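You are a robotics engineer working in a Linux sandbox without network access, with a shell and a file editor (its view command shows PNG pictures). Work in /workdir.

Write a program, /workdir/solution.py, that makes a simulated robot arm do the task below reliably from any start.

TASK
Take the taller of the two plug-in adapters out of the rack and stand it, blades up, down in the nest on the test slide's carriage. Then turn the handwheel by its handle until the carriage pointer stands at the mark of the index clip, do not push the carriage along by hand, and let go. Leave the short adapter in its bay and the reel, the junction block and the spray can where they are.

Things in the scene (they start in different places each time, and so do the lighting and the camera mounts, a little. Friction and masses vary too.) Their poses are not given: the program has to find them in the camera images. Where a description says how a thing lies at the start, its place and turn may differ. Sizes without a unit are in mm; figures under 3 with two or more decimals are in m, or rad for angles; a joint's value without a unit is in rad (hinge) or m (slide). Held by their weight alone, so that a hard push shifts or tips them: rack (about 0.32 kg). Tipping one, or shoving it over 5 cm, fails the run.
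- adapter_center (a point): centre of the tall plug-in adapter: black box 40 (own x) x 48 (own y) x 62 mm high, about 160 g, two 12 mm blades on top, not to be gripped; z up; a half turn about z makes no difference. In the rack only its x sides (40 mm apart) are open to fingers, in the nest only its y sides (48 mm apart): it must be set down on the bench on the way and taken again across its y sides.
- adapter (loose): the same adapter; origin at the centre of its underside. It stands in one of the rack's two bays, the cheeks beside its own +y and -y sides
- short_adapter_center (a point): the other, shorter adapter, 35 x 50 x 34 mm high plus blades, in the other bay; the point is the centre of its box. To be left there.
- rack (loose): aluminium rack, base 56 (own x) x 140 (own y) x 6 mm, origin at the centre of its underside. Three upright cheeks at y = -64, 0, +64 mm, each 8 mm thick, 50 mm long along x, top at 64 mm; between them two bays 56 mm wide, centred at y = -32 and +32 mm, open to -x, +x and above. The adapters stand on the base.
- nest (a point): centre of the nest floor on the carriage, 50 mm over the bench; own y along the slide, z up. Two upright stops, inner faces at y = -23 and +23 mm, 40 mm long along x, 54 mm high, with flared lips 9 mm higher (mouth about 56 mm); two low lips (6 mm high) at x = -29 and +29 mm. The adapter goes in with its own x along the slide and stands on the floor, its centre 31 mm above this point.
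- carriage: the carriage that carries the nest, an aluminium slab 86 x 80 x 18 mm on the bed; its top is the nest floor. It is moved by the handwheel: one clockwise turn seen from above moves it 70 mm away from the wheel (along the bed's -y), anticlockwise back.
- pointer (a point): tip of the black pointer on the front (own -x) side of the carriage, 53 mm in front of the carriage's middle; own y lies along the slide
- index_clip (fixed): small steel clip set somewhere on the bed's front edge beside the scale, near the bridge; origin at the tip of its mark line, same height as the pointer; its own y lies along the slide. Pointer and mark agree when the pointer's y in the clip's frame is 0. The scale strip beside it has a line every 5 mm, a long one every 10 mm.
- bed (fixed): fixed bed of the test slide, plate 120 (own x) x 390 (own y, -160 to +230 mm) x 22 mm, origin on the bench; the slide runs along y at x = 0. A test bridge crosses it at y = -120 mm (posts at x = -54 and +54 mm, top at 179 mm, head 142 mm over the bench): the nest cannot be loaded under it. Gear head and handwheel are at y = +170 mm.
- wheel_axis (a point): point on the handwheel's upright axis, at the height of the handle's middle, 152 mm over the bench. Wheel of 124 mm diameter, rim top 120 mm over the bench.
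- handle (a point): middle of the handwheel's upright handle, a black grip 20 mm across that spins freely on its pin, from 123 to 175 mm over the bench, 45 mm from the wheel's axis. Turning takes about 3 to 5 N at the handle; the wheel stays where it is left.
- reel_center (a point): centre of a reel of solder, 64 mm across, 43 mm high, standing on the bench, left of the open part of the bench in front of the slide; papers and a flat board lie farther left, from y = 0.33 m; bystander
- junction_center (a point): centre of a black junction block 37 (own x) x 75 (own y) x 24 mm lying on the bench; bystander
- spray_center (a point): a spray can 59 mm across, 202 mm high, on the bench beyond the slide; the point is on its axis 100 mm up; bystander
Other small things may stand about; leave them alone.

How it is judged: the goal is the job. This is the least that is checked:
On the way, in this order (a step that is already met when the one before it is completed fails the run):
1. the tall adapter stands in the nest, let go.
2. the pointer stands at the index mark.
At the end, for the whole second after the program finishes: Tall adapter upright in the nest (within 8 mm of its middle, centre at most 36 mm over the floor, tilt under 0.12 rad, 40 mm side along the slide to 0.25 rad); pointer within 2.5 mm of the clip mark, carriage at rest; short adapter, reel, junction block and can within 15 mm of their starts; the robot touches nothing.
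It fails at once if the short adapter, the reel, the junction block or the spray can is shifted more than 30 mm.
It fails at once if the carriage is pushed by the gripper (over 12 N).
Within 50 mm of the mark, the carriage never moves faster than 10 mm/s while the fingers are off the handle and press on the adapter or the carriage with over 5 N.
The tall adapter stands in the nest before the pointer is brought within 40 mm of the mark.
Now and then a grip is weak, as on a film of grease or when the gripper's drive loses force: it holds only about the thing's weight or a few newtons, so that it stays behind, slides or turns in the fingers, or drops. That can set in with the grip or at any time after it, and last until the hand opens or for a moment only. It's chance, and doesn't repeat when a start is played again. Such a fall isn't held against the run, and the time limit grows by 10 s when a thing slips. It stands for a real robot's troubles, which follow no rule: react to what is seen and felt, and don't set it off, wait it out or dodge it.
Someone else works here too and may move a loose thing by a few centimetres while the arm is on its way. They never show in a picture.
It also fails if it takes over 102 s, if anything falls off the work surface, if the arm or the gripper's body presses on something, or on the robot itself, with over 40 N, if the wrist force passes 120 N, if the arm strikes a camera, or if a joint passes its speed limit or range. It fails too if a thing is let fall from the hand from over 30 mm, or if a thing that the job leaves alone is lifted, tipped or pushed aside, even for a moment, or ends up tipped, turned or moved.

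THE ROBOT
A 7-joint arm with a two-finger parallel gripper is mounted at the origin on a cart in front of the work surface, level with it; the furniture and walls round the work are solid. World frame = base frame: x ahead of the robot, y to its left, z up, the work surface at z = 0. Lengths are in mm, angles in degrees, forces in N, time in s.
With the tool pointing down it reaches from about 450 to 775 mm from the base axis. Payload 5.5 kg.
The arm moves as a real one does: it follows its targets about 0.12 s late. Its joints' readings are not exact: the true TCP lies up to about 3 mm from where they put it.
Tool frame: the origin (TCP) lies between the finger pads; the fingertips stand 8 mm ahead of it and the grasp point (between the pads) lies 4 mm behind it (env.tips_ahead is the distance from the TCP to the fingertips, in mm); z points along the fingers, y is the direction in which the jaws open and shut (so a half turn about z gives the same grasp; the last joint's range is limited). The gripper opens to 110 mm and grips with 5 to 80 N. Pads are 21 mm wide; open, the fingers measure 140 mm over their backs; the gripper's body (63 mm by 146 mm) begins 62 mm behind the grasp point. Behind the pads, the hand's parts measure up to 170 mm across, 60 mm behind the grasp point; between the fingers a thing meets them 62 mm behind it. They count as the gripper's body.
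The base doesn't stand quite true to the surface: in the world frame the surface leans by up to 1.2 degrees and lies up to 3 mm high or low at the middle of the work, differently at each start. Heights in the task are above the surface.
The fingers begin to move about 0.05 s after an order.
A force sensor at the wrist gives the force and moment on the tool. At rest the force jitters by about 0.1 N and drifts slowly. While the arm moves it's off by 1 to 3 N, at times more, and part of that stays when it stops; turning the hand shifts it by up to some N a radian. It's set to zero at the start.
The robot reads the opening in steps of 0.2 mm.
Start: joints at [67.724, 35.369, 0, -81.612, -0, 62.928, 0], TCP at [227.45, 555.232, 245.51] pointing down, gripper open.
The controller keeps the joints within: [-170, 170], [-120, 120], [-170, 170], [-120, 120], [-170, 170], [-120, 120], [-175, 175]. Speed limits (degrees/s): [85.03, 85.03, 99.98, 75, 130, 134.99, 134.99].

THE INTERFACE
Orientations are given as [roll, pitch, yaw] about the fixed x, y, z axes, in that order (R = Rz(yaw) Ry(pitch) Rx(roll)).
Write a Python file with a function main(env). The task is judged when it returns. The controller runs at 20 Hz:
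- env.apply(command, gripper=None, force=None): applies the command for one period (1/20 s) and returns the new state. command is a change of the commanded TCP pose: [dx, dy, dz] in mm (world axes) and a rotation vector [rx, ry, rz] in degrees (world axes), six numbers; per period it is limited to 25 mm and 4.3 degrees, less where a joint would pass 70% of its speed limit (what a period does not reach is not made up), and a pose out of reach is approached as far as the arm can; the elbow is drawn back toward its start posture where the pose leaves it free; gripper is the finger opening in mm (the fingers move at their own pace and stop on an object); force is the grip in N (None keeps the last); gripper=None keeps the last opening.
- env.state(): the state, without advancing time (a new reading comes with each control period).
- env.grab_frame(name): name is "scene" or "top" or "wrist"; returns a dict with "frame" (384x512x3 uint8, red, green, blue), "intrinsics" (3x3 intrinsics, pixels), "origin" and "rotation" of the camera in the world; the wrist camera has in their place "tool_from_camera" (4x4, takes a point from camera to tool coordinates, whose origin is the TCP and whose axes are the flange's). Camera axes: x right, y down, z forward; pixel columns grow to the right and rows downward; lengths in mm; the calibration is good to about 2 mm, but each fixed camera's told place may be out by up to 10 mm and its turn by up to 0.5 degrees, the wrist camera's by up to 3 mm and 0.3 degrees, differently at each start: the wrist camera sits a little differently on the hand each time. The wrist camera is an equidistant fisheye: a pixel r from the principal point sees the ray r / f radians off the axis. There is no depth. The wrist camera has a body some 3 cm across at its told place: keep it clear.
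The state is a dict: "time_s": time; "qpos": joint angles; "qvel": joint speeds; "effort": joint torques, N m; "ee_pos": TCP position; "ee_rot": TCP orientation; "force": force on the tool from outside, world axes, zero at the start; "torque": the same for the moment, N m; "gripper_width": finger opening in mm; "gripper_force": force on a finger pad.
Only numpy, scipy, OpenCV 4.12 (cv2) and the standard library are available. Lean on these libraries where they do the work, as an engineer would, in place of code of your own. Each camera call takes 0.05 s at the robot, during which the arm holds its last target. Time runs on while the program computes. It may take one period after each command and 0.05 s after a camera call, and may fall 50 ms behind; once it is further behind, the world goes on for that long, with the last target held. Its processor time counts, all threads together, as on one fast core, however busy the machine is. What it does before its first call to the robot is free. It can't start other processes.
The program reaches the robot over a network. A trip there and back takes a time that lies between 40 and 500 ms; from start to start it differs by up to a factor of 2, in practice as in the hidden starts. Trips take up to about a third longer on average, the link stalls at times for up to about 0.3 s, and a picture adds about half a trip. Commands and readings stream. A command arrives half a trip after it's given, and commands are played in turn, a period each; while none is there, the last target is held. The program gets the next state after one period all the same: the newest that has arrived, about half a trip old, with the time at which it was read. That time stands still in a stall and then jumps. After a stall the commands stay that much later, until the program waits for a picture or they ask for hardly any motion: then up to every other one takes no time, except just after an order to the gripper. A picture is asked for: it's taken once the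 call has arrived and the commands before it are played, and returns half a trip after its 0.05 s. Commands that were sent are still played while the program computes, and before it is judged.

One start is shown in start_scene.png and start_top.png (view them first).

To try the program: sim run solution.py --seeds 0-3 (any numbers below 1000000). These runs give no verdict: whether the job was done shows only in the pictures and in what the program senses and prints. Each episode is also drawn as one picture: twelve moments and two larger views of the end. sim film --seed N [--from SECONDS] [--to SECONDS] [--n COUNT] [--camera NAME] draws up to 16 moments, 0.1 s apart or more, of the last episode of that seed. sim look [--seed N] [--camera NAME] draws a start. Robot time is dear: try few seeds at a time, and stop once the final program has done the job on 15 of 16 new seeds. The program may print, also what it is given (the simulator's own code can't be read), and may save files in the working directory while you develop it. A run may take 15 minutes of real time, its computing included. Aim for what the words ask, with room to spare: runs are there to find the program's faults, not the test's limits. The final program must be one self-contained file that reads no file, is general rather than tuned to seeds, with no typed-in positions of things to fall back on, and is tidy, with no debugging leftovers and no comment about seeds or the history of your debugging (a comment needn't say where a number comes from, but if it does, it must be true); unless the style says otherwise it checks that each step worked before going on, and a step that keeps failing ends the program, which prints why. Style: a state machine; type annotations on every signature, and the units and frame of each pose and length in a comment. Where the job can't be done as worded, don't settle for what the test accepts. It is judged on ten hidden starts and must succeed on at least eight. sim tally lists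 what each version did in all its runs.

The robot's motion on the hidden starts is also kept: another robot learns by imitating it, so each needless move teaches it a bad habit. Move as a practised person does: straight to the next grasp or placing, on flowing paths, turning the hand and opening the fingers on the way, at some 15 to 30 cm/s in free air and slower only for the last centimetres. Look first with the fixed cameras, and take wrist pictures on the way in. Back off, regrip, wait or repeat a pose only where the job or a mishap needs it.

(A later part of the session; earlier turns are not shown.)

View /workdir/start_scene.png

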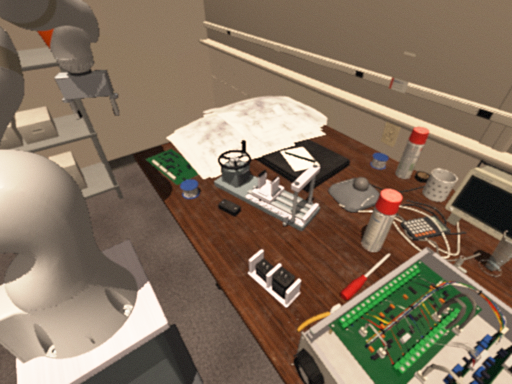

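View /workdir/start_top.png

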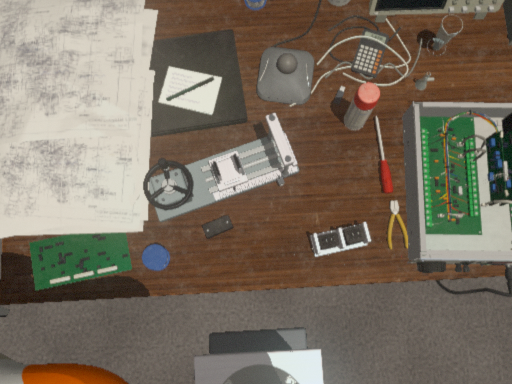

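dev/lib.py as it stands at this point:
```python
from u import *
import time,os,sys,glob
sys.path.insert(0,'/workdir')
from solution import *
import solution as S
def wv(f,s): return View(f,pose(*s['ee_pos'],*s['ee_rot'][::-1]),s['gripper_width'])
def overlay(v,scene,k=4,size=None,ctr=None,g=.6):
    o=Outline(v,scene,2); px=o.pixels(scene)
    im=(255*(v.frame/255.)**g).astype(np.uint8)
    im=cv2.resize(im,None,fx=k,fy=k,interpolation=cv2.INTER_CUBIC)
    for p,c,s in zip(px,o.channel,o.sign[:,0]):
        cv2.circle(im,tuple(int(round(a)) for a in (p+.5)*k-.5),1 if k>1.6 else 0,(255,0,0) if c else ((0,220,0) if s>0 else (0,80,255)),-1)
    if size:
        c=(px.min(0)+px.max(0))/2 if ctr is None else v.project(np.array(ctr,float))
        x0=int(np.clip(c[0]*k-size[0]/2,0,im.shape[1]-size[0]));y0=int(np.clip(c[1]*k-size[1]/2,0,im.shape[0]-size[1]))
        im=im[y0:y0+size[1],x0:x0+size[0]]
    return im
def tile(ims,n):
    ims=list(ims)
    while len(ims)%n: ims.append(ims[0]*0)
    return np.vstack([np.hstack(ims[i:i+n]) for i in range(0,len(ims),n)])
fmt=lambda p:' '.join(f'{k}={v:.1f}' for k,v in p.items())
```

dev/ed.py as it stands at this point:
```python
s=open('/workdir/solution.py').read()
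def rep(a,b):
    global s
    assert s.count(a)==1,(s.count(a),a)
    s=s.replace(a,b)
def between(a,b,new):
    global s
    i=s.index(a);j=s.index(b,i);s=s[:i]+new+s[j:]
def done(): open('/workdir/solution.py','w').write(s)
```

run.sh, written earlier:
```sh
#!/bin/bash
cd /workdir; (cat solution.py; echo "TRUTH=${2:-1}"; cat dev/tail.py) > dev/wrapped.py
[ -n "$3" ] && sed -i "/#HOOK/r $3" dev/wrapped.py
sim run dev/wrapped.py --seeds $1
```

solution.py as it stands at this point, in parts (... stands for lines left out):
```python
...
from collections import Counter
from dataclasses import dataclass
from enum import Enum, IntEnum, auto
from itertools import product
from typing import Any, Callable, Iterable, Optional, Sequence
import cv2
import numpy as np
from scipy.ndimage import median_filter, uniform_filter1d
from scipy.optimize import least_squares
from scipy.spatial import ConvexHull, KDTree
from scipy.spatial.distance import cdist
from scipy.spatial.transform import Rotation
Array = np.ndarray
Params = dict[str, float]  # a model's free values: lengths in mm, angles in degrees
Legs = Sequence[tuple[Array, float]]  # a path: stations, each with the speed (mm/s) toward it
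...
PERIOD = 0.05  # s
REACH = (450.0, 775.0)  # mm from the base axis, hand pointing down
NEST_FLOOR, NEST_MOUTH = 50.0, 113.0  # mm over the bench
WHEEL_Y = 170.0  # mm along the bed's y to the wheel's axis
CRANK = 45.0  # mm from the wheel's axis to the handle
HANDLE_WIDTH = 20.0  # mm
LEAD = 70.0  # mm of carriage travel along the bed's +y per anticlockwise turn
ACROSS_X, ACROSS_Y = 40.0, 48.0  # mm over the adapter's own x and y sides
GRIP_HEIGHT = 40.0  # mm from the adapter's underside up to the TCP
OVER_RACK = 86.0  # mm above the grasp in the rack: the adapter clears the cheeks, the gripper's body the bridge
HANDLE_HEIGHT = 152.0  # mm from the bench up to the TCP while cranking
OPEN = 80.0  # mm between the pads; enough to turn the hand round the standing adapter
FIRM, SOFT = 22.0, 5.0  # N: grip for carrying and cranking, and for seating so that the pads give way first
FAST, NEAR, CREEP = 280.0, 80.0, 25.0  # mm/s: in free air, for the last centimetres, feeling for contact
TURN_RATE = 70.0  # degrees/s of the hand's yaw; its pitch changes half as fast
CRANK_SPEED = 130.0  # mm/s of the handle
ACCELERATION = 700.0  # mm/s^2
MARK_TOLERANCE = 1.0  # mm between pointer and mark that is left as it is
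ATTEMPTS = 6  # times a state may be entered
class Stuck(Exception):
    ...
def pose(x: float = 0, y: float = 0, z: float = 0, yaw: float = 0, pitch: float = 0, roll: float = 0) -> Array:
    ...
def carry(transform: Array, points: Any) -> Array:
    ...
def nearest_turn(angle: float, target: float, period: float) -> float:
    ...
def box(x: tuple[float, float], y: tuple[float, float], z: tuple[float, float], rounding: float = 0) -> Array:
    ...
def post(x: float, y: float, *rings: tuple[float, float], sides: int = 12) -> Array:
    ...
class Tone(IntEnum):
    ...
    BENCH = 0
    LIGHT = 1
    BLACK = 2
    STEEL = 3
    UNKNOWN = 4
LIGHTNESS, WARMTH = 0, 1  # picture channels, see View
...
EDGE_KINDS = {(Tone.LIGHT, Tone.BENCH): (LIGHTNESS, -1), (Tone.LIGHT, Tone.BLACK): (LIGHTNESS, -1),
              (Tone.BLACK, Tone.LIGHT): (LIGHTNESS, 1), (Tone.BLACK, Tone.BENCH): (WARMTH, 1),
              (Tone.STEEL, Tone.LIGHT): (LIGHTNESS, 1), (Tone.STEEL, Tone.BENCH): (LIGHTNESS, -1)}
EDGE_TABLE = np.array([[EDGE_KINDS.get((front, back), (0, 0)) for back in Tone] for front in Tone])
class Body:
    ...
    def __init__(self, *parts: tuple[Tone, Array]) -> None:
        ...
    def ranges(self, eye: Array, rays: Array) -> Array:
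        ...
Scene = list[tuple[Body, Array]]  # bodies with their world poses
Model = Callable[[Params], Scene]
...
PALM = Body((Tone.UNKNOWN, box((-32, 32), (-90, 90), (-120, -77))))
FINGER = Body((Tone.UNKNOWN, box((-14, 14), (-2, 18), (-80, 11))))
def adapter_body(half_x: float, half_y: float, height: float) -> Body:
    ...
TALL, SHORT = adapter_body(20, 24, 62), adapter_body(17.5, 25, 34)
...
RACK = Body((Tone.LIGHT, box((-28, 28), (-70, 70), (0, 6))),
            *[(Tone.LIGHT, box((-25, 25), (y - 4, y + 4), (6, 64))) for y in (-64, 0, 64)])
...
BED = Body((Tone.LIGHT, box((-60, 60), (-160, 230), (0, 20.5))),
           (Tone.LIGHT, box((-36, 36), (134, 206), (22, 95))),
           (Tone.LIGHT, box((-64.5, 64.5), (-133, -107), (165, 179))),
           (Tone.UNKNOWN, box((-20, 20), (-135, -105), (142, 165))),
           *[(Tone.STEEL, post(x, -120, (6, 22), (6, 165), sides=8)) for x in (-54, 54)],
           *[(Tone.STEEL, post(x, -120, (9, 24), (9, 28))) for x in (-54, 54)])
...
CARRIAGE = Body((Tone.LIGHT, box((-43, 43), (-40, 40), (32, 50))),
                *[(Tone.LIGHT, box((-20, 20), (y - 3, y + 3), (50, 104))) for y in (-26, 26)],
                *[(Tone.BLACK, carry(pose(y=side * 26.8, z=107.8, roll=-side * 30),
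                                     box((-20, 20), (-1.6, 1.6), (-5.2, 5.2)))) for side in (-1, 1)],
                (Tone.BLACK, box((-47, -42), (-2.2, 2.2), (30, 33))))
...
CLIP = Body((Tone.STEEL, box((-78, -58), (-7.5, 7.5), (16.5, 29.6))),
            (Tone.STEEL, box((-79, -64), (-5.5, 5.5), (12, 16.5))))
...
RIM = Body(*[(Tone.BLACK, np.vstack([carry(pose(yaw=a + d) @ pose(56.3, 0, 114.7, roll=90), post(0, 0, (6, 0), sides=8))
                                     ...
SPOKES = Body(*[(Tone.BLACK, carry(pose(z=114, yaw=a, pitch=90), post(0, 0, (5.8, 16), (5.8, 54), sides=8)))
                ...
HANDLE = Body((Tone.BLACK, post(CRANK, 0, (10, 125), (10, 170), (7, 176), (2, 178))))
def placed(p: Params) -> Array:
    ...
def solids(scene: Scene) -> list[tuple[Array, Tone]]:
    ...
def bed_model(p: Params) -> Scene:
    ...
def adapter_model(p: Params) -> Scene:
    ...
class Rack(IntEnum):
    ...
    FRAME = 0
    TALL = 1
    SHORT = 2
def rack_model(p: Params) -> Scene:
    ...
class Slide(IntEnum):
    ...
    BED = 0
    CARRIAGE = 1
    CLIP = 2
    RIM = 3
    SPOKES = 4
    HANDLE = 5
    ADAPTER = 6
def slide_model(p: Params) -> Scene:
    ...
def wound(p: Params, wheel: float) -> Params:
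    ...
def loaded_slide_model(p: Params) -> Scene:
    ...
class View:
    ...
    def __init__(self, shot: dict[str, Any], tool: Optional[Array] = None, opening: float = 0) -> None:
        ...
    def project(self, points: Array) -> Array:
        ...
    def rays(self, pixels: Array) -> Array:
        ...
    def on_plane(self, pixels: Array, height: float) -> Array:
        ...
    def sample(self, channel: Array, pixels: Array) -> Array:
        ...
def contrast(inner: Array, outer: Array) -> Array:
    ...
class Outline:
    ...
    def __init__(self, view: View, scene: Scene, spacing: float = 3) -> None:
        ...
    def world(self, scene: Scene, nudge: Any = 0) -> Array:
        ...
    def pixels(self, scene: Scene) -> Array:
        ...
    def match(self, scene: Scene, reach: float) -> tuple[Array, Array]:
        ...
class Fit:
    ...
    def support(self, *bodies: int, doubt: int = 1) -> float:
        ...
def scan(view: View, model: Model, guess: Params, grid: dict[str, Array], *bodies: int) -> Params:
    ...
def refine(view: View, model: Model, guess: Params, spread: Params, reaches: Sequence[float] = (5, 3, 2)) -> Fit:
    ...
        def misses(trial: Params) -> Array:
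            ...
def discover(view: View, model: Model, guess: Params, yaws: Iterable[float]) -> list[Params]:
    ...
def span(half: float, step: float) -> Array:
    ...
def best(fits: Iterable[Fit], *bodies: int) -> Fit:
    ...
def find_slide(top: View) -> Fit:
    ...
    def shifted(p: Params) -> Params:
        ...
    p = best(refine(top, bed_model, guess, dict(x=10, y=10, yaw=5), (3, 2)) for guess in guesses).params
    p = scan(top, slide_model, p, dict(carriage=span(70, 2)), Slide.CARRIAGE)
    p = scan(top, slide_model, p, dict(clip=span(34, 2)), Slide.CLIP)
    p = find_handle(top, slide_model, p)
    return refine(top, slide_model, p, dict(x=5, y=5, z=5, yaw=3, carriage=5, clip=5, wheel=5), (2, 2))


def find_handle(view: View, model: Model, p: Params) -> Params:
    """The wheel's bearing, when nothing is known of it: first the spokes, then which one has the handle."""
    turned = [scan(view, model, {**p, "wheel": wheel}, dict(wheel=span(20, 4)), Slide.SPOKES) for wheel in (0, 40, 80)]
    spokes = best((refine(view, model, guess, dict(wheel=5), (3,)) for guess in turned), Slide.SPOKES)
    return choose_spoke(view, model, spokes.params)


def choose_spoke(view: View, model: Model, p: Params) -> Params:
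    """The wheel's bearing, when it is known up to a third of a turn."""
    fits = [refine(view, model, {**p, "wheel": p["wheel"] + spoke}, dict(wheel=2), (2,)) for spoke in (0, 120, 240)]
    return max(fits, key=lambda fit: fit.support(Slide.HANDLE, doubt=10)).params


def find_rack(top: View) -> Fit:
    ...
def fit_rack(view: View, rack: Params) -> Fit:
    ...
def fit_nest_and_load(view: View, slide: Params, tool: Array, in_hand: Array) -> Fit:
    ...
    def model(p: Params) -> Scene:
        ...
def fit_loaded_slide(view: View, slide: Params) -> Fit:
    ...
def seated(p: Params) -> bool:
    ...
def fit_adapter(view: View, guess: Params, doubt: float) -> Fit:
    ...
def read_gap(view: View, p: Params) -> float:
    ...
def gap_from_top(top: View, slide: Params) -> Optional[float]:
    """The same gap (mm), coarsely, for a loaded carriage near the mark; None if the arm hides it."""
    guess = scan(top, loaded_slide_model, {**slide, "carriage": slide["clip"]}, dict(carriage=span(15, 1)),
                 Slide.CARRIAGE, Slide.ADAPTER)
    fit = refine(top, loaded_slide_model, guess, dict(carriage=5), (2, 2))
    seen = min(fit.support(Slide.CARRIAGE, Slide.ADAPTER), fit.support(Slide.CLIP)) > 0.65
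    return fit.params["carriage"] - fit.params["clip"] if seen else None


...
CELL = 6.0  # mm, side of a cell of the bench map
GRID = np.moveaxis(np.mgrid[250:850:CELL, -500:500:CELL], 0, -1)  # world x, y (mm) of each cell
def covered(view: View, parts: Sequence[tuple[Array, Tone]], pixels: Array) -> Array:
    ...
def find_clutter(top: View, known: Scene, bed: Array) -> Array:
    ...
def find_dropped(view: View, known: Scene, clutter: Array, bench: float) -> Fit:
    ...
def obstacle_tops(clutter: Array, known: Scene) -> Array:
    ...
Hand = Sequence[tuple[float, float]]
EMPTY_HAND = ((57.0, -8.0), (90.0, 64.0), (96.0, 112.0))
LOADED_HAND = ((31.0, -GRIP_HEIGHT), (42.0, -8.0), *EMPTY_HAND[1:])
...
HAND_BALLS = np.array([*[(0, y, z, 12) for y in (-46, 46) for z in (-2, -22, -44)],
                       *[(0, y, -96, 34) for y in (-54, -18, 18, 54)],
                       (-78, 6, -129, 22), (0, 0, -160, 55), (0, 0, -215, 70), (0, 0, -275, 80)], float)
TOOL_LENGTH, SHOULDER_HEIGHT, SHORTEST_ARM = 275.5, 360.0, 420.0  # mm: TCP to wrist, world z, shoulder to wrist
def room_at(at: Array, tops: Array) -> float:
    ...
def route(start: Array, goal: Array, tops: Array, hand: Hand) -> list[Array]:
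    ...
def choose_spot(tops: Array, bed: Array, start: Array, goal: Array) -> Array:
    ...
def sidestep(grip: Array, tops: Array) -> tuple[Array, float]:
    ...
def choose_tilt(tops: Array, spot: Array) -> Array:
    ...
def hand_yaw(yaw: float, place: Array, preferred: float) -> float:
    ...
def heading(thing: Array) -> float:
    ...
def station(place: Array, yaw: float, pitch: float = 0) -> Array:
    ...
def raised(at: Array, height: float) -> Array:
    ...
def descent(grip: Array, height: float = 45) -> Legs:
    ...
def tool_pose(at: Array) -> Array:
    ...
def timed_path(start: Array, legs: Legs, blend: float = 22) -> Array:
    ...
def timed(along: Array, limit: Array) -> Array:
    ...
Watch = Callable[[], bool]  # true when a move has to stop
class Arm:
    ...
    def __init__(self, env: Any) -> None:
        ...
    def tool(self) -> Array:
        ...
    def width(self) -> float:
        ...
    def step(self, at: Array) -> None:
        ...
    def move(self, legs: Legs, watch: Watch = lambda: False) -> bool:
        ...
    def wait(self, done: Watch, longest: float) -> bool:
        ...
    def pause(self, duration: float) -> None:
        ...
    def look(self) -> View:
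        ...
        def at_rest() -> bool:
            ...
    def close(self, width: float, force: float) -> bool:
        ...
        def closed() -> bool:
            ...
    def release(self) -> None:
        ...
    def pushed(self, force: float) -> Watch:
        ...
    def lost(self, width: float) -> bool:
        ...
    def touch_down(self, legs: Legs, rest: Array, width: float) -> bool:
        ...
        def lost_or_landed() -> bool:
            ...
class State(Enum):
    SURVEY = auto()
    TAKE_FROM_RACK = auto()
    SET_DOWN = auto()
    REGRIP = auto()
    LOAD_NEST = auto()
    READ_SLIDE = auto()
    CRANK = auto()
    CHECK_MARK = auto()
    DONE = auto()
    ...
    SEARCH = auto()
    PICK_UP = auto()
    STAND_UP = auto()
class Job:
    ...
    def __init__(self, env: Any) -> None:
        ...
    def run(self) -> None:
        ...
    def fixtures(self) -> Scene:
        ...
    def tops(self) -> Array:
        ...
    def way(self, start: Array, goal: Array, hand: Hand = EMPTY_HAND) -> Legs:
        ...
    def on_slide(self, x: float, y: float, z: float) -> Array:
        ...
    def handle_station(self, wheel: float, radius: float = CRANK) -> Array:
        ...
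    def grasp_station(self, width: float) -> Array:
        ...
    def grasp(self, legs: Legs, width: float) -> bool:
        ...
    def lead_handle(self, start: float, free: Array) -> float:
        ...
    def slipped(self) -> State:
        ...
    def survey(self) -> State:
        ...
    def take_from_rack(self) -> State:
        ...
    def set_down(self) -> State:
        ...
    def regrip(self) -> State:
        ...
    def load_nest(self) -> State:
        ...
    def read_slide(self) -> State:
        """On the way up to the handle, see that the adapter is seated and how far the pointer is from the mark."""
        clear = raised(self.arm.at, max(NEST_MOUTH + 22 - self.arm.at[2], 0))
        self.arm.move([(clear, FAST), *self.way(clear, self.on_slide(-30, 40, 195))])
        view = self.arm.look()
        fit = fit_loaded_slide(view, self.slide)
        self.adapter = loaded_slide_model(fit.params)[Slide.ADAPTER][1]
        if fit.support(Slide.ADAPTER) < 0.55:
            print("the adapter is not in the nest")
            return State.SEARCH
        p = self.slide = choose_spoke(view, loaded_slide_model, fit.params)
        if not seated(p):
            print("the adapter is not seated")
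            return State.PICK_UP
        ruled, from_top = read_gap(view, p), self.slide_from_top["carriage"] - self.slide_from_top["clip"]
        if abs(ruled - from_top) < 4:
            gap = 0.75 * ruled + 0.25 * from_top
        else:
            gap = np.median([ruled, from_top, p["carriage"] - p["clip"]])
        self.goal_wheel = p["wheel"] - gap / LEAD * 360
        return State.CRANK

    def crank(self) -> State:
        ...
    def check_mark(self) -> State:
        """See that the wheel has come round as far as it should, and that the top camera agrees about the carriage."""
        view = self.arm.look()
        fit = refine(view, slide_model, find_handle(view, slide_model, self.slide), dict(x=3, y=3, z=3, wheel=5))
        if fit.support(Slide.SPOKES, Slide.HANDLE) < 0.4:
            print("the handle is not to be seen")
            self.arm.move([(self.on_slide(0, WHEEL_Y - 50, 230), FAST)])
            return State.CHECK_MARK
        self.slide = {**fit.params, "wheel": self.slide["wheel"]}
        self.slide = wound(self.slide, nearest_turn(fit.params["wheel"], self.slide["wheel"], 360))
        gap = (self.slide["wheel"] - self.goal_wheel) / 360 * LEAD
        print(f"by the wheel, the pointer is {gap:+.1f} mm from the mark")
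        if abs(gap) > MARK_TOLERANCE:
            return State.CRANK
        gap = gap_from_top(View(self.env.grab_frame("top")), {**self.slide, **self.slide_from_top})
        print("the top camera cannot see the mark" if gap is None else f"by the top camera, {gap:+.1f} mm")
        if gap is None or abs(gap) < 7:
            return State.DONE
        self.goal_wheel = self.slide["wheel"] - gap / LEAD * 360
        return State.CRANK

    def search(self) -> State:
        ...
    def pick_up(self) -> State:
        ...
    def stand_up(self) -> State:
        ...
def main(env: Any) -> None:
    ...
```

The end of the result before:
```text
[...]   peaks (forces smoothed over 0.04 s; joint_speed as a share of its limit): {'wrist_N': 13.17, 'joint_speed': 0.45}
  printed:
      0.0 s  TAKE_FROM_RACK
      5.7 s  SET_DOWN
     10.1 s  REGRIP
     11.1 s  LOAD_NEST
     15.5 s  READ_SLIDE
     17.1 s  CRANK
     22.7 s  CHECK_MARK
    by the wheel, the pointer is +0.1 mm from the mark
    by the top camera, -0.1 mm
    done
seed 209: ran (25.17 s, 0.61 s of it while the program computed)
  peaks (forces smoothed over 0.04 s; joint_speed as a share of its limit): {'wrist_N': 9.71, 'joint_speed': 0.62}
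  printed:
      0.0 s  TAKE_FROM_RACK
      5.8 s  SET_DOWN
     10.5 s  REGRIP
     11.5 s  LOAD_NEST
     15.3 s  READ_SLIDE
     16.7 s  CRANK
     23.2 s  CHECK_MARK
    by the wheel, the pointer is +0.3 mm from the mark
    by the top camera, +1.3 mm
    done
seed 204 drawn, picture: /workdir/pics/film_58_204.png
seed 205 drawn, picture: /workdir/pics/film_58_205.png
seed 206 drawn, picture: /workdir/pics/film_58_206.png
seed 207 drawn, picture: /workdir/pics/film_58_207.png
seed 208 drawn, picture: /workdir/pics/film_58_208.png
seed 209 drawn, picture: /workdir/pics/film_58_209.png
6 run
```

```bash
cd /workdir; sim film --seed 207 --from 23.7 --to 25.2 --n 4 --camera wrist
```

```bash
cd /workdir/dev; ./run.sh 207 1 | tail -12
```

```text
picture: /workdir/pics/part_4_207.png
```

```text
     16.0 s  READ_SLIDE
    gaps 103.49929520615107 105.40250040018151 seat [0.5, -0.6, -0.0, 0.7]
     17.4 s  CRANK
     23.4 s  CHECK_MARK
    the handle is not to be seen
     24.6 s  CHECK_MARK
    by the wheel, the pointer is +0.2 mm from the mark
    top gap 0.8293341574718056
    by the top camera, +0.8 mm
    done 24.9917
seed 207 drawn, picture: /workdir/pics/film_59_207.png
1 run
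```

```bash
cd /workdir/dev; n=$(ls -t ../data/r*.pkl | head -1); echo $n; python3 - $n <<'E'
from lib import *
L=pickle.load(open(sys.argv[1],'rb'));ims=[]
for x in L['fits']:
    if x[0] in (5,6): print(x[0],'%.1f %.1f %.1f w %.1f'%tuple(x[1][k] for k in ('x','y','z','wheel')),x[3])
for k in (5,6):
    p=[x for x in L['fits'] if x[0]==k][-1][1];ims.append(overlay(wv(*L['shots'][k][1:]),slide_model(p),2))
save('../b.png',tile(ims,2))
E
python3 truth.py $(basename $n .pkl | cut -c2-)
```

View /workdir/b.png

```text
../data/r268744.pkl
5 511.9 -63.8 2.8 w -16.5 [0.32, 0.0, 0.0, 0.4, 0.15, 0.05]
5 511.9 -63.8 2.8 w 30.2 [0.35, 0.0, 0.0, 0.41, 0.11, 0.06]
5 511.9 -63.8 2.8 w 74.7 [0.31, 0.0, 0.0, 0.38, 0.06, 0.81]
5 511.9 -63.8 2.8 w -16.7 [0.32, 0.0, 0.0, 0.4, 0.14, 0.05]
5 511.9 -63.8 2.8 w 103.6 [0.31, 0.0, 0.0, 0.37, 0.13, 0.04]
5 511.9 -63.8 2.8 w 222.9 [0.34, 0.0, 0.0, 0.35, 0.15, 0.09]
5 510.3 -63.5 2.8 w 224.7 [0.92, 0.0, 0.0, 0.9, 0.17, 0.06]
6 511.9 -63.8 2.8 w 3.0 [0.94, 0.0, 0.62, 0.75, 0.04, 0.11]
6 511.9 -63.8 2.8 w 32.6 [0.94, 0.0, 0.62, 0.77, 0.1, 0.1]
6 511.9 -63.8 2.8 w 73.0 [0.95, 0.0, 0.62, 0.81, 0.87, 0.76]
6 511.9 -63.8 2.8 w 72.9 [0.95, 0.0, 0.62, 0.82, 0.88, 0.88]
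6 511.9 -63.8 2.8 w 192.6 [0.95, 0.0, 0.62, 0.8, 0.75, 0.09]
6 511.9 -63.8 2.8 w 312.8 [0.95, 0.0, 0.62, 0.8, 0.79, 0.0]
6 511.3 -63.9 3.1 w 72.9 [0.98, 0.0, 0.62, 0.94, 0.86, 0.93]
268744 gap -0.4 seat 1.9 1.3 clip -107 F [ 3.  3. 11.] [10.  1. 11.] [6. 5. 7.] Fh [5. 5. 9.] q4 -118.5 q7 130.0
```

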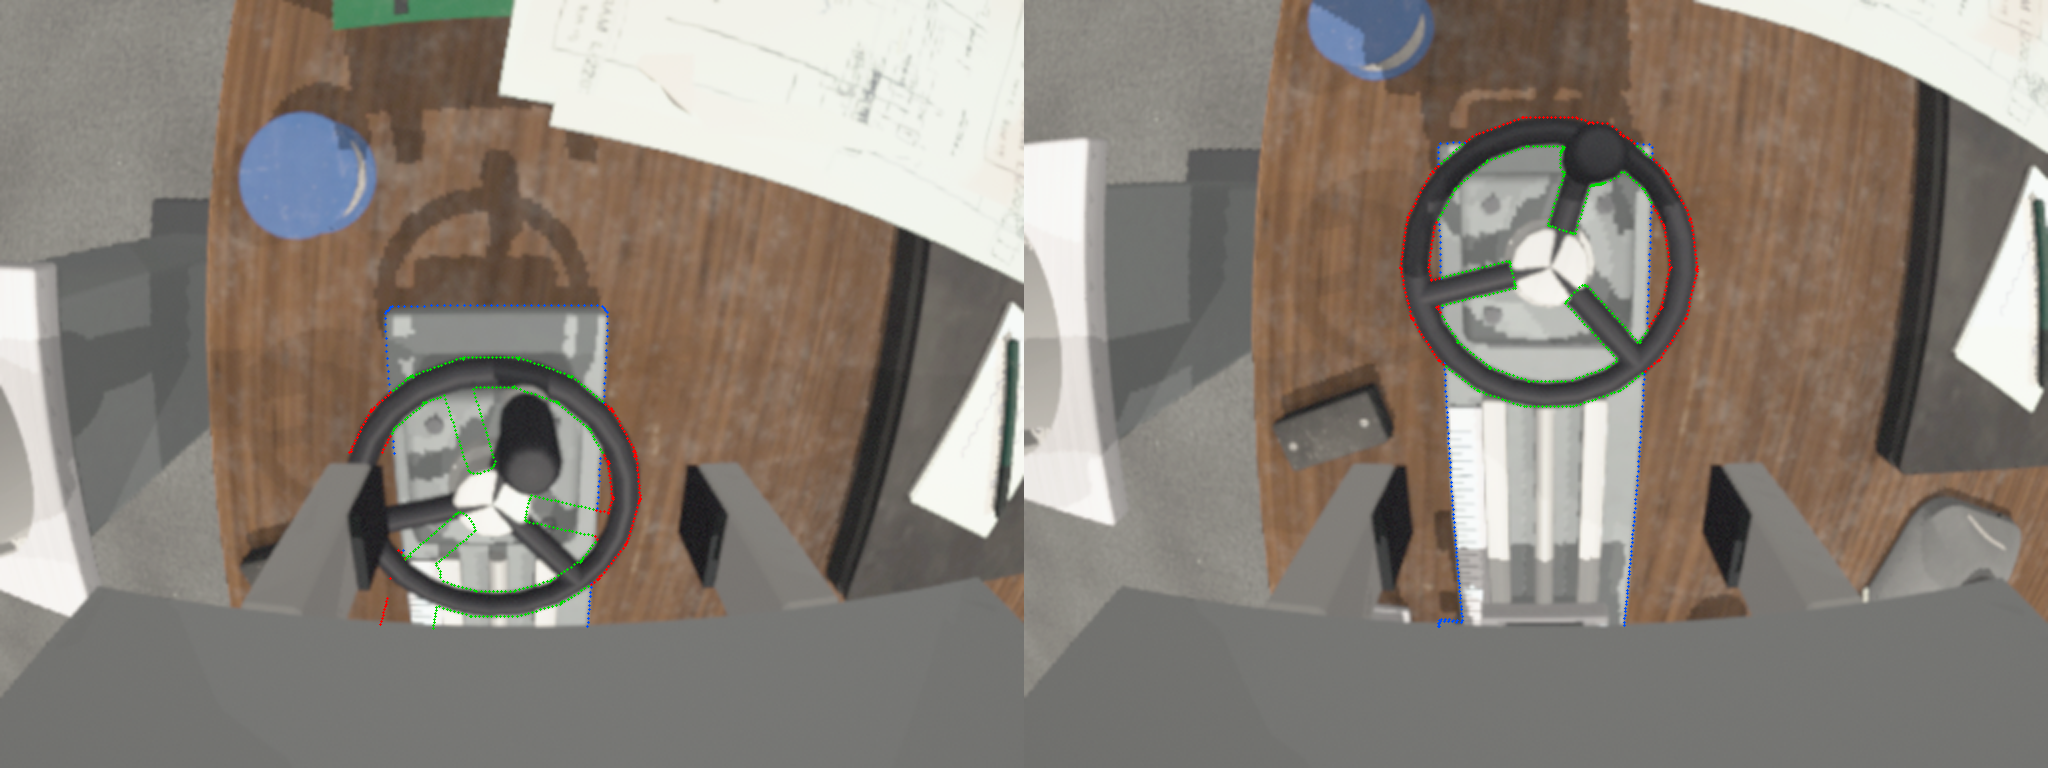

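```bash
cd /workdir/dev; python3 - <<'E'
from lib import *
for fn in sorted(glob.glob('../data/r*.pkl'),key=os.path.getmtime):
    L=pickle.load(open(fn,'rb'));S_=L['shots'];o=[]
    F=[x for x in L['fits'] if 'seat_x' in x[1] and S_[x[0]][0]=='wrist' and 185<S_[x[0]][2]['ee_pos'][2]<205 and len(x[3])>6 and x[3][6]>.6]
    if not F: continue
    p={'seat_z':0,'seat_tilt':0,**F[0][1]};k=F[0][0];v=wv(*S_[k][1:])
    for d in (0,50):
        f=fit_loaded_slide(v,{**p,'wheel':p['wheel']+d});t=time.time();q=find_handle(v,loaded_slide_model,f.params);t=time.time()-t
        o.append('%.1f'%((q['wheel']-p['wheel']+180)%360-180))
    o.append('t%.2f |'%t)
    for k2 in range(k+1,len(S_)):
        G=[x for x in L['fits'] if x[0]==k2 and 'wheel' in x[1]]
        if S_[k2][0]!='wrist' or len(G)<5 or np.linalg.norm(S_[k2][2]['ee_pos'][:2]-carry(placed(p),[0,170,0])[:2])>55: continue
        v=wv(*S_[k2][1:])
        for dx in (0,2,-2):
            s={**p,'carriage':p['clip'],'x':p['x']+dx,'y':p['y']+dx}
            b=refine(v,bed_model,s,dict(x=3,y=3,z=3));f=refine(v,slide_model,find_handle(v,slide_model,b.params),dict(x=3,y=3,z=3,wheel=5))
            o.append('%.1f(%.2f)'%((f.params['wheel']-G[-1][1]['wheel']+180)%360-180,f.support(4,5)))
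    print(fn[-10:-4],*o)
E
```

```text
286039 -0.1 -0.1 t0.15 |
256860 0.4 0.4 t0.11 |
303453 0.2 0.2 t0.14 |
299705 0.3 0.3 t0.13 |
265152 -0.1 -0.0 t0.10 |
267684 0.1 0.0 t0.09 | -0.0(0.83) -0.0(0.83) -0.0(0.83)
285383 0.1 -0.0 t0.12 | -0.0(0.86) -0.0(0.86) -0.0(0.86)
259596 -0.0 -0.1 t0.12 | 0.0(0.72) 0.0(0.72) 0.0(0.72)
267693 -0.0 0.0 t0.11 | 0.0(0.81) 0.0(0.81) 0.0(0.82) 0.0(0.82) 0.0(0.82) 0.0(0.82)
291358 0.0 0.0 t0.16 | -0.0(0.85) -0.0(0.85) -0.0(0.85)
278275 -0.0 0.0 t0.15 | -0.0(0.75) -0.0(0.75) -0.0(0.75)
242898 0.0 0.0 t0.10 | 0.0(0.84) 0.0(0.84) 0.0(0.84)
245390 -0.0 -0.0 t0.10 | -0.0(0.83) -0.0(0.83) -0.0(0.83)
299065 0.0 0.0 t0.11 | 0.0(0.78) 0.0(0.78) 0.0(0.78)
247003 0.0 -0.0 t0.10 | -0.0(0.76) -0.0(0.77) -0.0(0.76)
257948 -0.0 0.0 t0.14 | -0.0(0.78) -0.0(0.78) -0.0(0.78)
259787 -0.0 0.0 t0.10 | -0.0(0.73) -0.0(0.73) -0.0(0.73)
294199 -0.0 -0.0 t0.11 | -0.0(0.86) -0.0(0.86) -0.0(0.86)
231219 0.0 -0.0 t0.11 | -0.0(0.87) 0.0(0.88) -0.0(0.87)
300035 -0.0 -0.0 t0.12 | -0.0(0.84) -0.0(0.84) -0.0(0.84)
253228 -0.0 0.1 t0.15 | -0.0(0.85) -0.0(0.85) -0.0(0.85)
291469 -0.0 -0.1 t0.14 | -0.0(0.86) -0.0(0.86) -0.0(0.86)
271284 0.0 0.0 t0.10 | -119.8(0.83) -119.8(0.83) -119.8(0.83) -0.0(0.78) -0.0(0.78) -0.0(0.78)
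307063 0.0 -0.0 t0.13 | 0.0(0.78) 0.0(0.77) 0.0(0.78)
272344 0.0 0.0 t0.11 | -0.0(0.79) -0.0(0.79) 0.0(0.79) 0.0(0.76) 0.0(0.76) 0.0(0.76)
293955 0.0 0.0 t0.20 | 0.0(0.75) 0.0(0.75) 0.0(0.75) -0.0(0.75) -0.0(0.75) -0.0(0.75)
255417 -0.0 -0.0 t0.17 | 0.0(0.87) 0.0(0.87) 0.0(0.87)
268744 0.0 0.1 t0.14 | -151.9(0.82) -151.9(0.82) -151.9(0.82) 0.0(0.90) 0.0(0.90) 0.0(0.90)
```

```bash
cd /workdir/dev && python3 - <<'E'
from ed import *
between('    spokes = best((refine(view, model, guess, dict(wheel=5)','    fits = [refine(view, model, {**p, "wheel": p["wheel"] + spoke}','''    p = best((refine(view, model, guess, dict(wheel=5), (3,)) for guess in turned), Slide.SPOKES).params
''')
rep('choose_spoke(view, loaded_slide_model, fit.params)','find_handle(view, loaded_slide_model, fit.params)')
rep('''        fit = refine(view, slide_model, find_handle(view, slide_model, self.slide), dict(x=3, y=3, z=3, wheel=5))
''','''        bed = refine(view, bed_model, self.slide, dict(x=3, y=3, z=3))
        fit = refine(view, slide_model, find_handle(view, slide_model, bed.params), dict(x=3, y=3, z=3, wheel=5))
''')
rep('''None if the arm hides it."""''','''None if the bridge or the arm hides it."""''')
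done()
E
cd ..; grep -n "def find_handle" -A8 solution.py; grep -c choose_spoke solution.py; awk 'length>120' solution.py; sim run solution.py --seeds 300-305 | grep -v -E "SURVEY|drawn"
```

```text
479:def find_handle(view: View, model: Model, p: Params) -> Params:
480-    """The wheel's bearing, when nothing is known of it: first the spokes, then which one has the handle."""
481-    turned = [scan(view, model, {**p, "wheel": wheel}, dict(wheel=span(20, 4)), Slide.SPOKES) for wheel in (0, 40, 80)]
482-    p = best((refine(view, model, guess, dict(wheel=5), (3,)) for guess in turned), Slide.SPOKES).params
483-    fits = [refine(view, model, {**p, "wheel": p["wheel"] + spoke}, dict(wheel=2), (2,)) for spoke in (0, 120, 240)]
484-    return max(fits, key=lambda fit: fit.support(Slide.HANDLE, doubt=10)).params
485-
486-
487-def find_rack(top: View) -> Fit:
0
seed 300: ran (24.92 s, 0.75 s of it while the program computed)
  peaks (forces smoothed over 0.04 s; joint_speed as a share of its limit): {'wrist_N': 22.0, 'joint_speed': 0.43}
  printed:
      0.0 s  TAKE_FROM_RACK
      5.6 s  SET_DOWN
     10.1 s  REGRIP
     11.2 s  LOAD_NEST
     15.4 s  READ_SLIDE
     16.9 s  CRANK
     22.7 s  CHECK_MARK
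    by the wheel, the pointer is +0.2 mm from the mark
    by the top camera, -0.2 mm
    done
seed 301: ran (25.87 s, 0.76 s of it while the program computed)
  peaks (forces smoothed over 0.04 s; joint_speed as a share of its limit): {'wrist_N': 10.85, 'joint_speed': 0.44}
  printed:
      0.0 s  TAKE_FROM_RACK
      6.3 s  SET_DOWN
     10.5 s  REGRIP
     11.5 s  LOAD_NEST
     15.5 s  READ_SLIDE
     16.9 s  CRANK
     23.6 s  CHECK_MARK
    by the wheel, the pointer is +0.2 mm from the mark
    by the top camera, +0.7 mm
    done
seed 302: ran (24.82 s, 0.71 s of it while the program computed)
  peaks (forces smoothed over 0.04 s; joint_speed as a share of its limit): {'wrist_N': 12.77, 'joint_speed': 0.59}
  printed:
      0.0 s  TAKE_FROM_RACK
      6.0 s  SET_DOWN
     10.1 s  REGRIP
     11.3 s  LOAD_NEST
     14.9 s  READ_SLIDE
     16.4 s  CRANK
     22.4 s  CHECK_MARK
    by the wheel, the pointer is +0.3 mm from the mark
    the top camera cannot see the mark
    done
seed 303: ran (25.27 s, 0.71 s of it while the program computed)
  peaks (forces smoothed over 0.04 s; joint_speed as a share of its limit): {'wrist_N': 14.18, 'joint_speed': 0.44}
  printed:
      0.0 s  TAKE_FROM_RACK
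      5.3 s  SET_DOWN
     10.2 s  REGRIP
     11.1 s  LOAD_NEST
     15.0 s  READ_SLIDE
     16.3 s  CRANK
     23.2 s  CHECK_MARK
    by the wheel, the pointer is +0.2 mm from the mark
    by the top camera, -0.3 mm
    done
seed 304: ran (23.61 s, 0.68 s of it while the program computed)
  peaks (forces smoothed over 0.04 s; joint_speed as a share of its limit): {'wrist_N': 14.97, 'joint_speed': 0.55}
  printed:
      0.0 s  TAKE_FROM_RACK
      5.6 s  SET_DOWN
      9.8 s  REGRIP
     10.8 s  LOAD_NEST
     14.2 s  READ_SLIDE
     15.4 s  CRANK
     21.5 s  CHECK_MARK
    by the wheel, the pointer is +0.1 mm from the mark
    the top camera cannot see the mark
    done
seed 305: ran (23.97 s, 0.72 s of it while the program computed)
  peaks (forces smoothed over 0.04 s; joint_speed as a share of its limit): {'wrist_N': 9.97, 'joint_speed': 0.55}
  printed:
      0.0 s  TAKE_FROM_RACK
      5.3 s  SET_DOWN
      9.8 s  REGRIP
     10.8 s  LOAD_NEST
     14.2 s  READ_SLIDE
     15.5 s  CRANK
     22.0 s  CHECK_MARK
    by the wheel, the pointer is +0.2 mm from the mark
    by the top camera, -0.9 mm
    done
6 run
```

```bash
cd /workdir; sim run solution.py --seeds 306-310 | grep -v -E "SURVEY|drawn"
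```

```text
seed 306: ran (24.74 s, 0.72 s of it while the program computed)
  peaks (forces smoothed over 0.04 s; joint_speed as a share of its limit): {'wrist_N': 17.73, 'joint_speed': 0.62}
  printed:
      0.0 s  TAKE_FROM_RACK
      5.9 s  SET_DOWN
     10.5 s  REGRIP
     11.5 s  LOAD_NEST
     14.8 s  READ_SLIDE
     16.1 s  CRANK
     22.6 s  CHECK_MARK
    by the wheel, the pointer is +0.3 mm from the mark
    by the top camera, -1.1 mm
    done
seed 307: ran (24.98 s, 0.76 s of it while the program computed)
  peaks (forces smoothed over 0.04 s; joint_speed as a share of its limit): {'wrist_N': 11.08, 'joint_speed': 0.6}
  printed:
      0.0 s  TAKE_FROM_RACK
      5.7 s  SET_DOWN
     10.1 s  REGRIP
     11.1 s  LOAD_NEST
     14.7 s  READ_SLIDE
     16.1 s  CRANK
     22.9 s  CHECK_MARK
    by the wheel, the pointer is +0.3 mm from the mark
    by the top camera, -1.4 mm
    done
seed 308: ran (24.21 s, 0.75 s of it while the program computed)
  peaks (forces smoothed over 0.04 s; joint_speed as a share of its limit): {'wrist_N': 10.3, 'joint_speed': 0.51}
  printed:
      0.0 s  TAKE_FROM_RACK
      5.2 s  SET_DOWN
      9.7 s  REGRIP
     10.8 s  LOAD_NEST
     14.1 s  READ_SLIDE
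     15.4 s  CRANK
     22.1 s  CHECK_MARK
    by the wheel, the pointer is +0.1 mm from the mark
    the top camera cannot see the mark
    done
seed 309: ran (24.2 s, 0.78 s of it while the program computed)
  peaks (forces smoothed over 0.04 s; joint_speed as a share of its limit): {'wrist_N': 14.46, 'joint_speed': 0.64}
  printed:
      0.0 s  TAKE_FROM_RACK
      5.8 s  SET_DOWN
     10.3 s  REGRIP
     11.2 s  LOAD_NEST
     14.8 s  READ_SLIDE
     16.5 s  CRANK
     22.1 s  CHECK_MARK
    by the wheel, the pointer is +0.2 mm from the mark
    by the top camera, -1.2 mm
    done
seed 310: ran (25.5 s, 0.73 s of it while the program computed)
  peaks (forces smoothed over 0.04 s; joint_speed as a share of its limit): {'wrist_N': 11.14, 'joint_speed': 0.43}
  printed:
      0.0 s  TAKE_FROM_RACK
      5.9 s  SET_DOWN
     10.3 s  REGRIP
     11.4 s  LOAD_NEST
     15.6 s  READ_SLIDE
     16.9 s  CRANK
     23.4 s  CHECK_MARK
    by the wheel, the pointer is +0.1 mm from the mark
    the top camera cannot see the mark
    done
5 run
```

```bash
cd /workdir; sim run solution.py --seeds 311-315 | grep -v -E "SURVEY|drawn"; sim tally; python3 - <<'E'
import cv2,glob,numpy as np
ims=[]
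for s in range(300,316):
    im=cv2.imread(sorted(glob.glob(f'pics/film_*_{s}.png'))[-1])[675:,600:][140:360,170:480]
    im=cv2.resize(im,None,fx=1.6,fy=1.6,interpolation=cv2.INTER_CUBIC);cv2.putText(im,str(s),(5,25),0,.8,(0,255,255),2);ims.append(im)
cv2.imwrite('a.png',np.vstack([np.hstack(ims[i:i+4]) for i in range(0,16,4)]))
E
```

View /workdir/a.png

```text
seed 311: ran (23.78 s, 0.75 s of it while the program computed)
  peaks (forces smoothed over 0.04 s; joint_speed as a share of its limit): {'wrist_N': 11.05, 'joint_speed': 0.56}
  printed:
      0.0 s  TAKE_FROM_RACK
      5.2 s  SET_DOWN
      9.8 s  REGRIP
     10.6 s  LOAD_NEST
     14.2 s  READ_SLIDE
     15.4 s  CRANK
     21.7 s  CHECK_MARK
    by the wheel, the pointer is +0.3 mm from the mark
    by the top camera, +1.3 mm
    done
seed 312: ran (24.42 s, 0.8 s of it while the program computed)
  peaks (forces smoothed over 0.04 s; joint_speed as a share of its limit): {'wrist_N': 12.16, 'joint_speed': 0.58}
  printed:
      0.0 s  TAKE_FROM_RACK
      5.8 s  SET_DOWN
     10.3 s  REGRIP
     11.2 s  LOAD_NEST
     14.8 s  READ_SLIDE
     16.3 s  CRANK
     22.3 s  CHECK_MARK
    by the wheel, the pointer is +0.1 mm from the mark
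    the top camera cannot see the mark
    done
seed 313: ran (25.77 s, 0.79 s of it while the program computed)
  peaks (forces smoothed over 0.04 s; joint_speed as a share of its limit): {'wrist_N': 9.77, 'joint_speed': 0.47}
  printed:
      0.0 s  TAKE_FROM_RACK
      5.8 s  SET_DOWN
     10.4 s  REGRIP
     11.3 s  LOAD_NEST
     15.6 s  READ_SLIDE
     16.8 s  CRANK
     23.8 s  CHECK_MARK
    by the wheel, the pointer is +0.3 mm from the mark
    the top camera cannot see the mark
    done
seed 314: ran (24.42 s, 0.8 s of it while the program computed)
  peaks (forces smoothed over 0.04 s; joint_speed as a share of its limit): {'wrist_N': 14.03, 'joint_speed': 0.46}
  printed:
      0.0 s  TAKE_FROM_RACK
      5.9 s  SET_DOWN
     10.1 s  REGRIP
     11.0 s  LOAD_NEST
     15.1 s  READ_SLIDE
     16.4 s  CRANK
     22.3 s  CHECK_MARK
    by the wheel, the pointer is +0.2 mm from the mark
    by the top camera, -1.2 mm
    done
seed 315: ran (23.67 s, 0.73 s of it while the program computed)
  peaks (forces smoothed over 0.04 s; joint_speed as a share of its limit): {'wrist_N': 13.22, 'joint_speed': 0.53}
  printed:
      0.0 s  TAKE_FROM_RACK
      5.4 s  SET_DOWN
     10.1 s  REGRIP
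     10.9 s  LOAD_NEST
     14.2 s  READ_SLIDE
     15.5 s  CRANK
     21.5 s  CHECK_MARK
    by the wheel, the pointer is +0.2 mm from the mark
    by the top camera, +0.5 mm
    done
5 run
versions 1-9: 33 runs
version 10, dev/wrapped.py: 1 runs, on seeds 18; peak wrist force 5 N, highest fall 0 mm, largest shift of a thing to be left alone 0 mm
version 11, dev/wrapped.py: 3 runs, on seeds 18,166,187; peak wrist force 137 N, highest fall 0 mm, largest shift of a thing to be left alone 0 mm
version 12, dev/wrapped.py: 3 runs, on seeds 122,166,169; peak wrist force 13 N, highest fall 0 mm, largest shift of a thing to be left alone 0 mm
version 13, dev/wrapped.py: 2 runs, on seeds 17,19; peak wrist force 138 N, highest fall 54 mm, largest shift of a thing to be left alone 0 mm
version 14, dev/wrapped.py: 1 runs, on seeds 20; peak wrist force 9 N, highest fall 6 mm, largest shift of a thing to be left alone 0 mm
version 15, dev/wrapped.py: 1 runs, on seeds 21; peak wrist force 13 N, highest fall 31 mm, largest shift of a thing to be left alone 0 mm
version 16, dev/wrapped.py: 2 runs, on seeds 20,22; peak wrist force 23 N, highest fall 60 mm, largest shift of a thing to be left alone 0 mm
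version 17, dev/wrapped.py: 1 runs, on seeds 23; peak wrist force 10 N, highest fall 0 mm, largest shift of a thing to be left alone 0 mm
version 18, dev/wrapped.py: 1 runs, on seeds 23; peak wrist force 29 N, highest fall 0 mm, largest shift of a thing to be left alone 0 mm
version 19, solution.py: 10 runs, on seeds 200-209; peak wrist force 17 N, highest fall 0 mm, largest shift of a thing to be left alone 0 mm
version 20, dev/wrapped.py: 1 runs, on seeds 207; peak wrist force 10 N, highest fall 0 mm, largest shift of a thing to be left alone 0 mm
version 21, solution.py as it stands: 16 runs, on seeds 300-315; peak wrist force 22 N, highest fall 0 mm, largest shift of a thing to be left alone 0 mm
```

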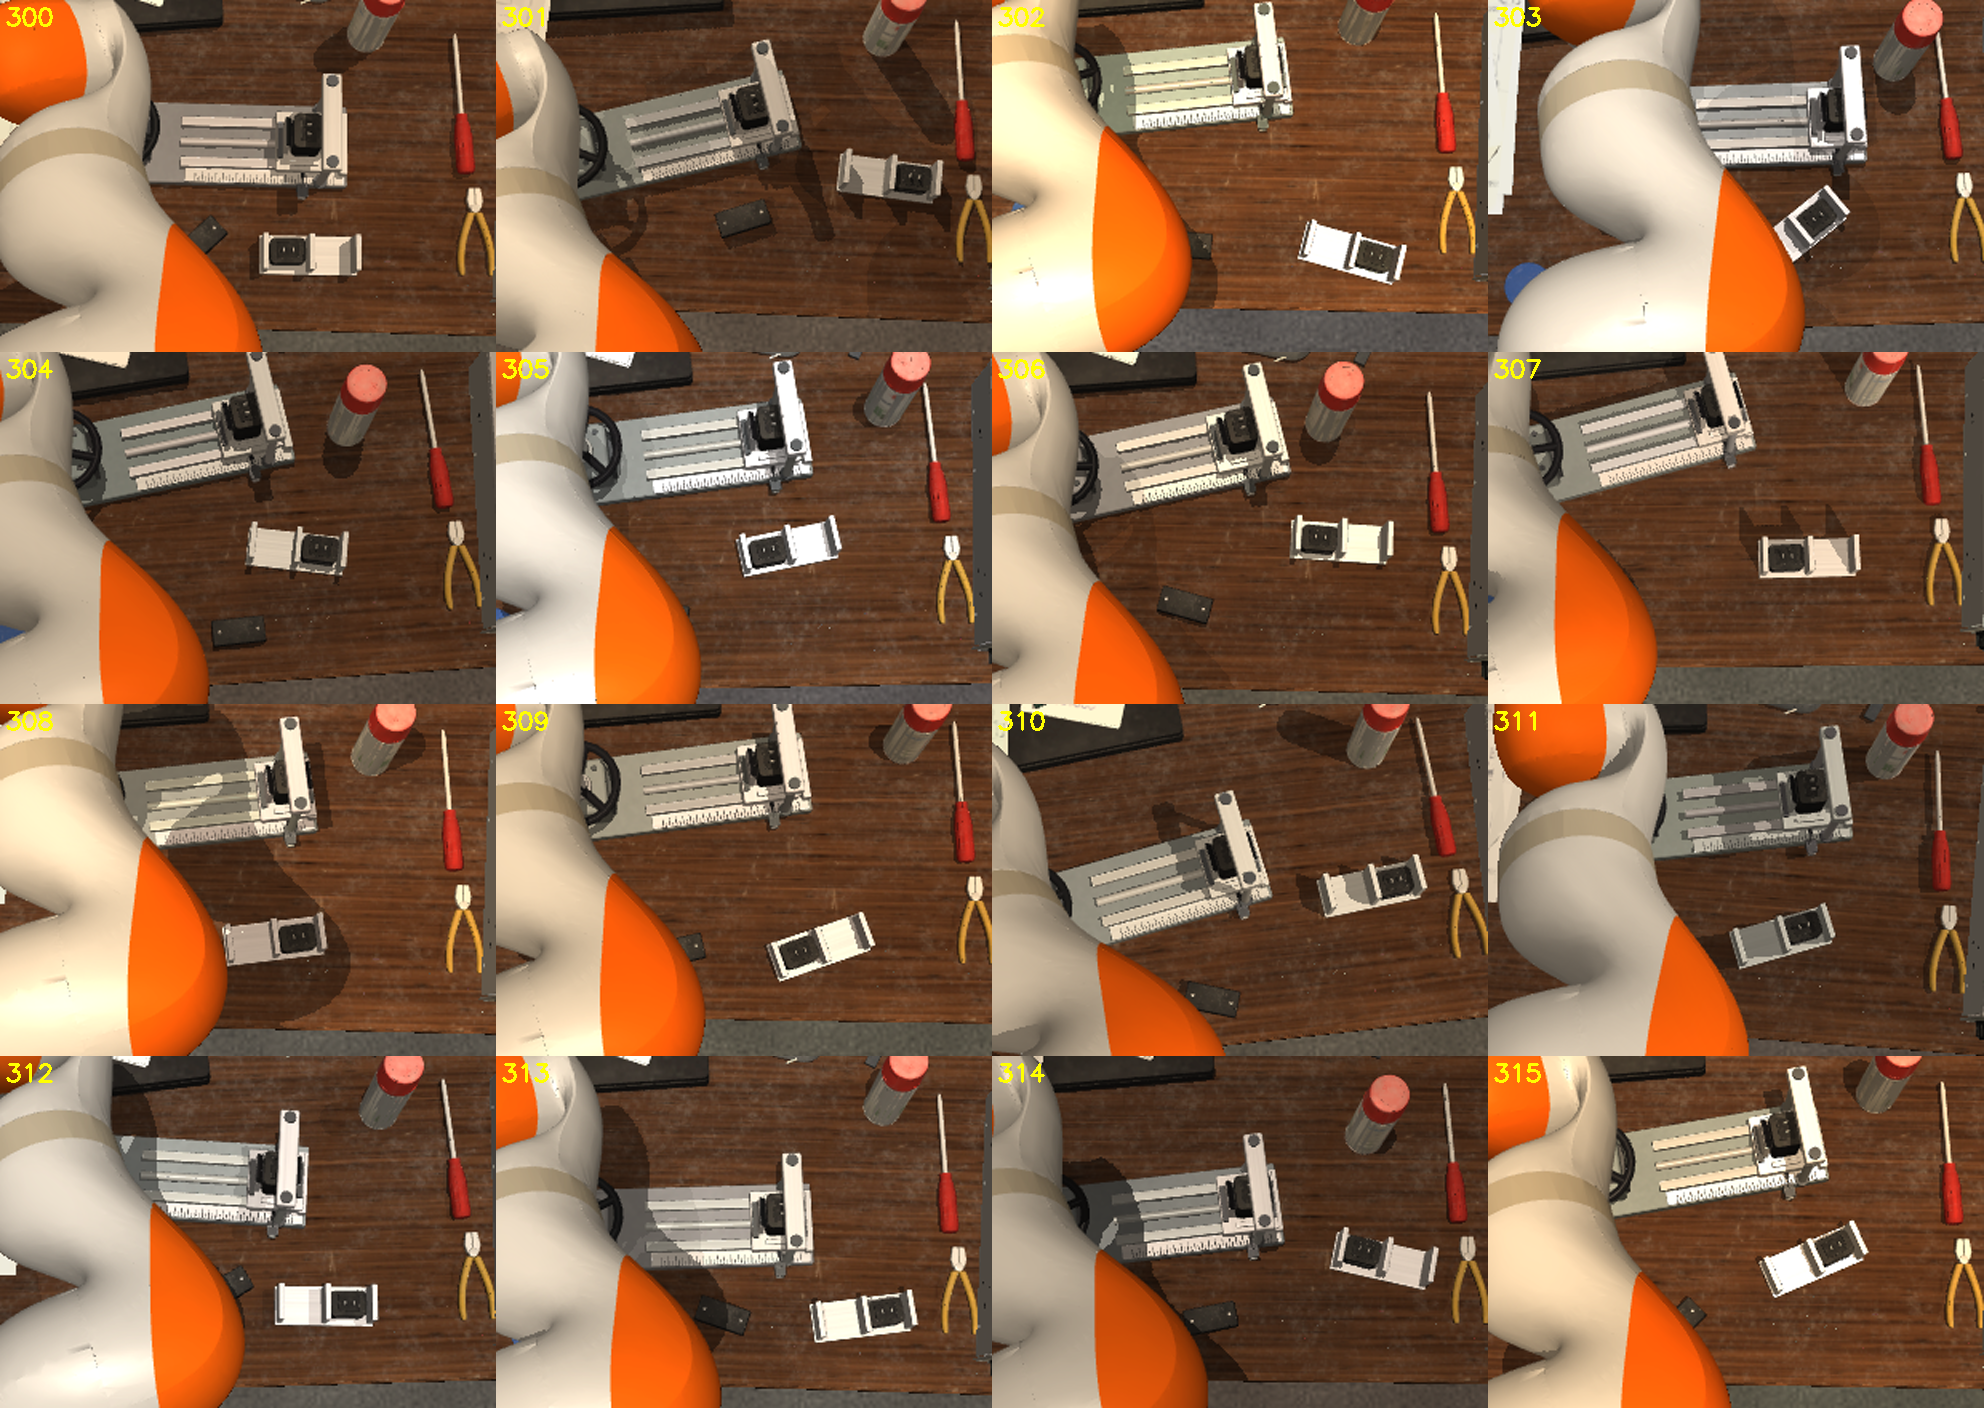

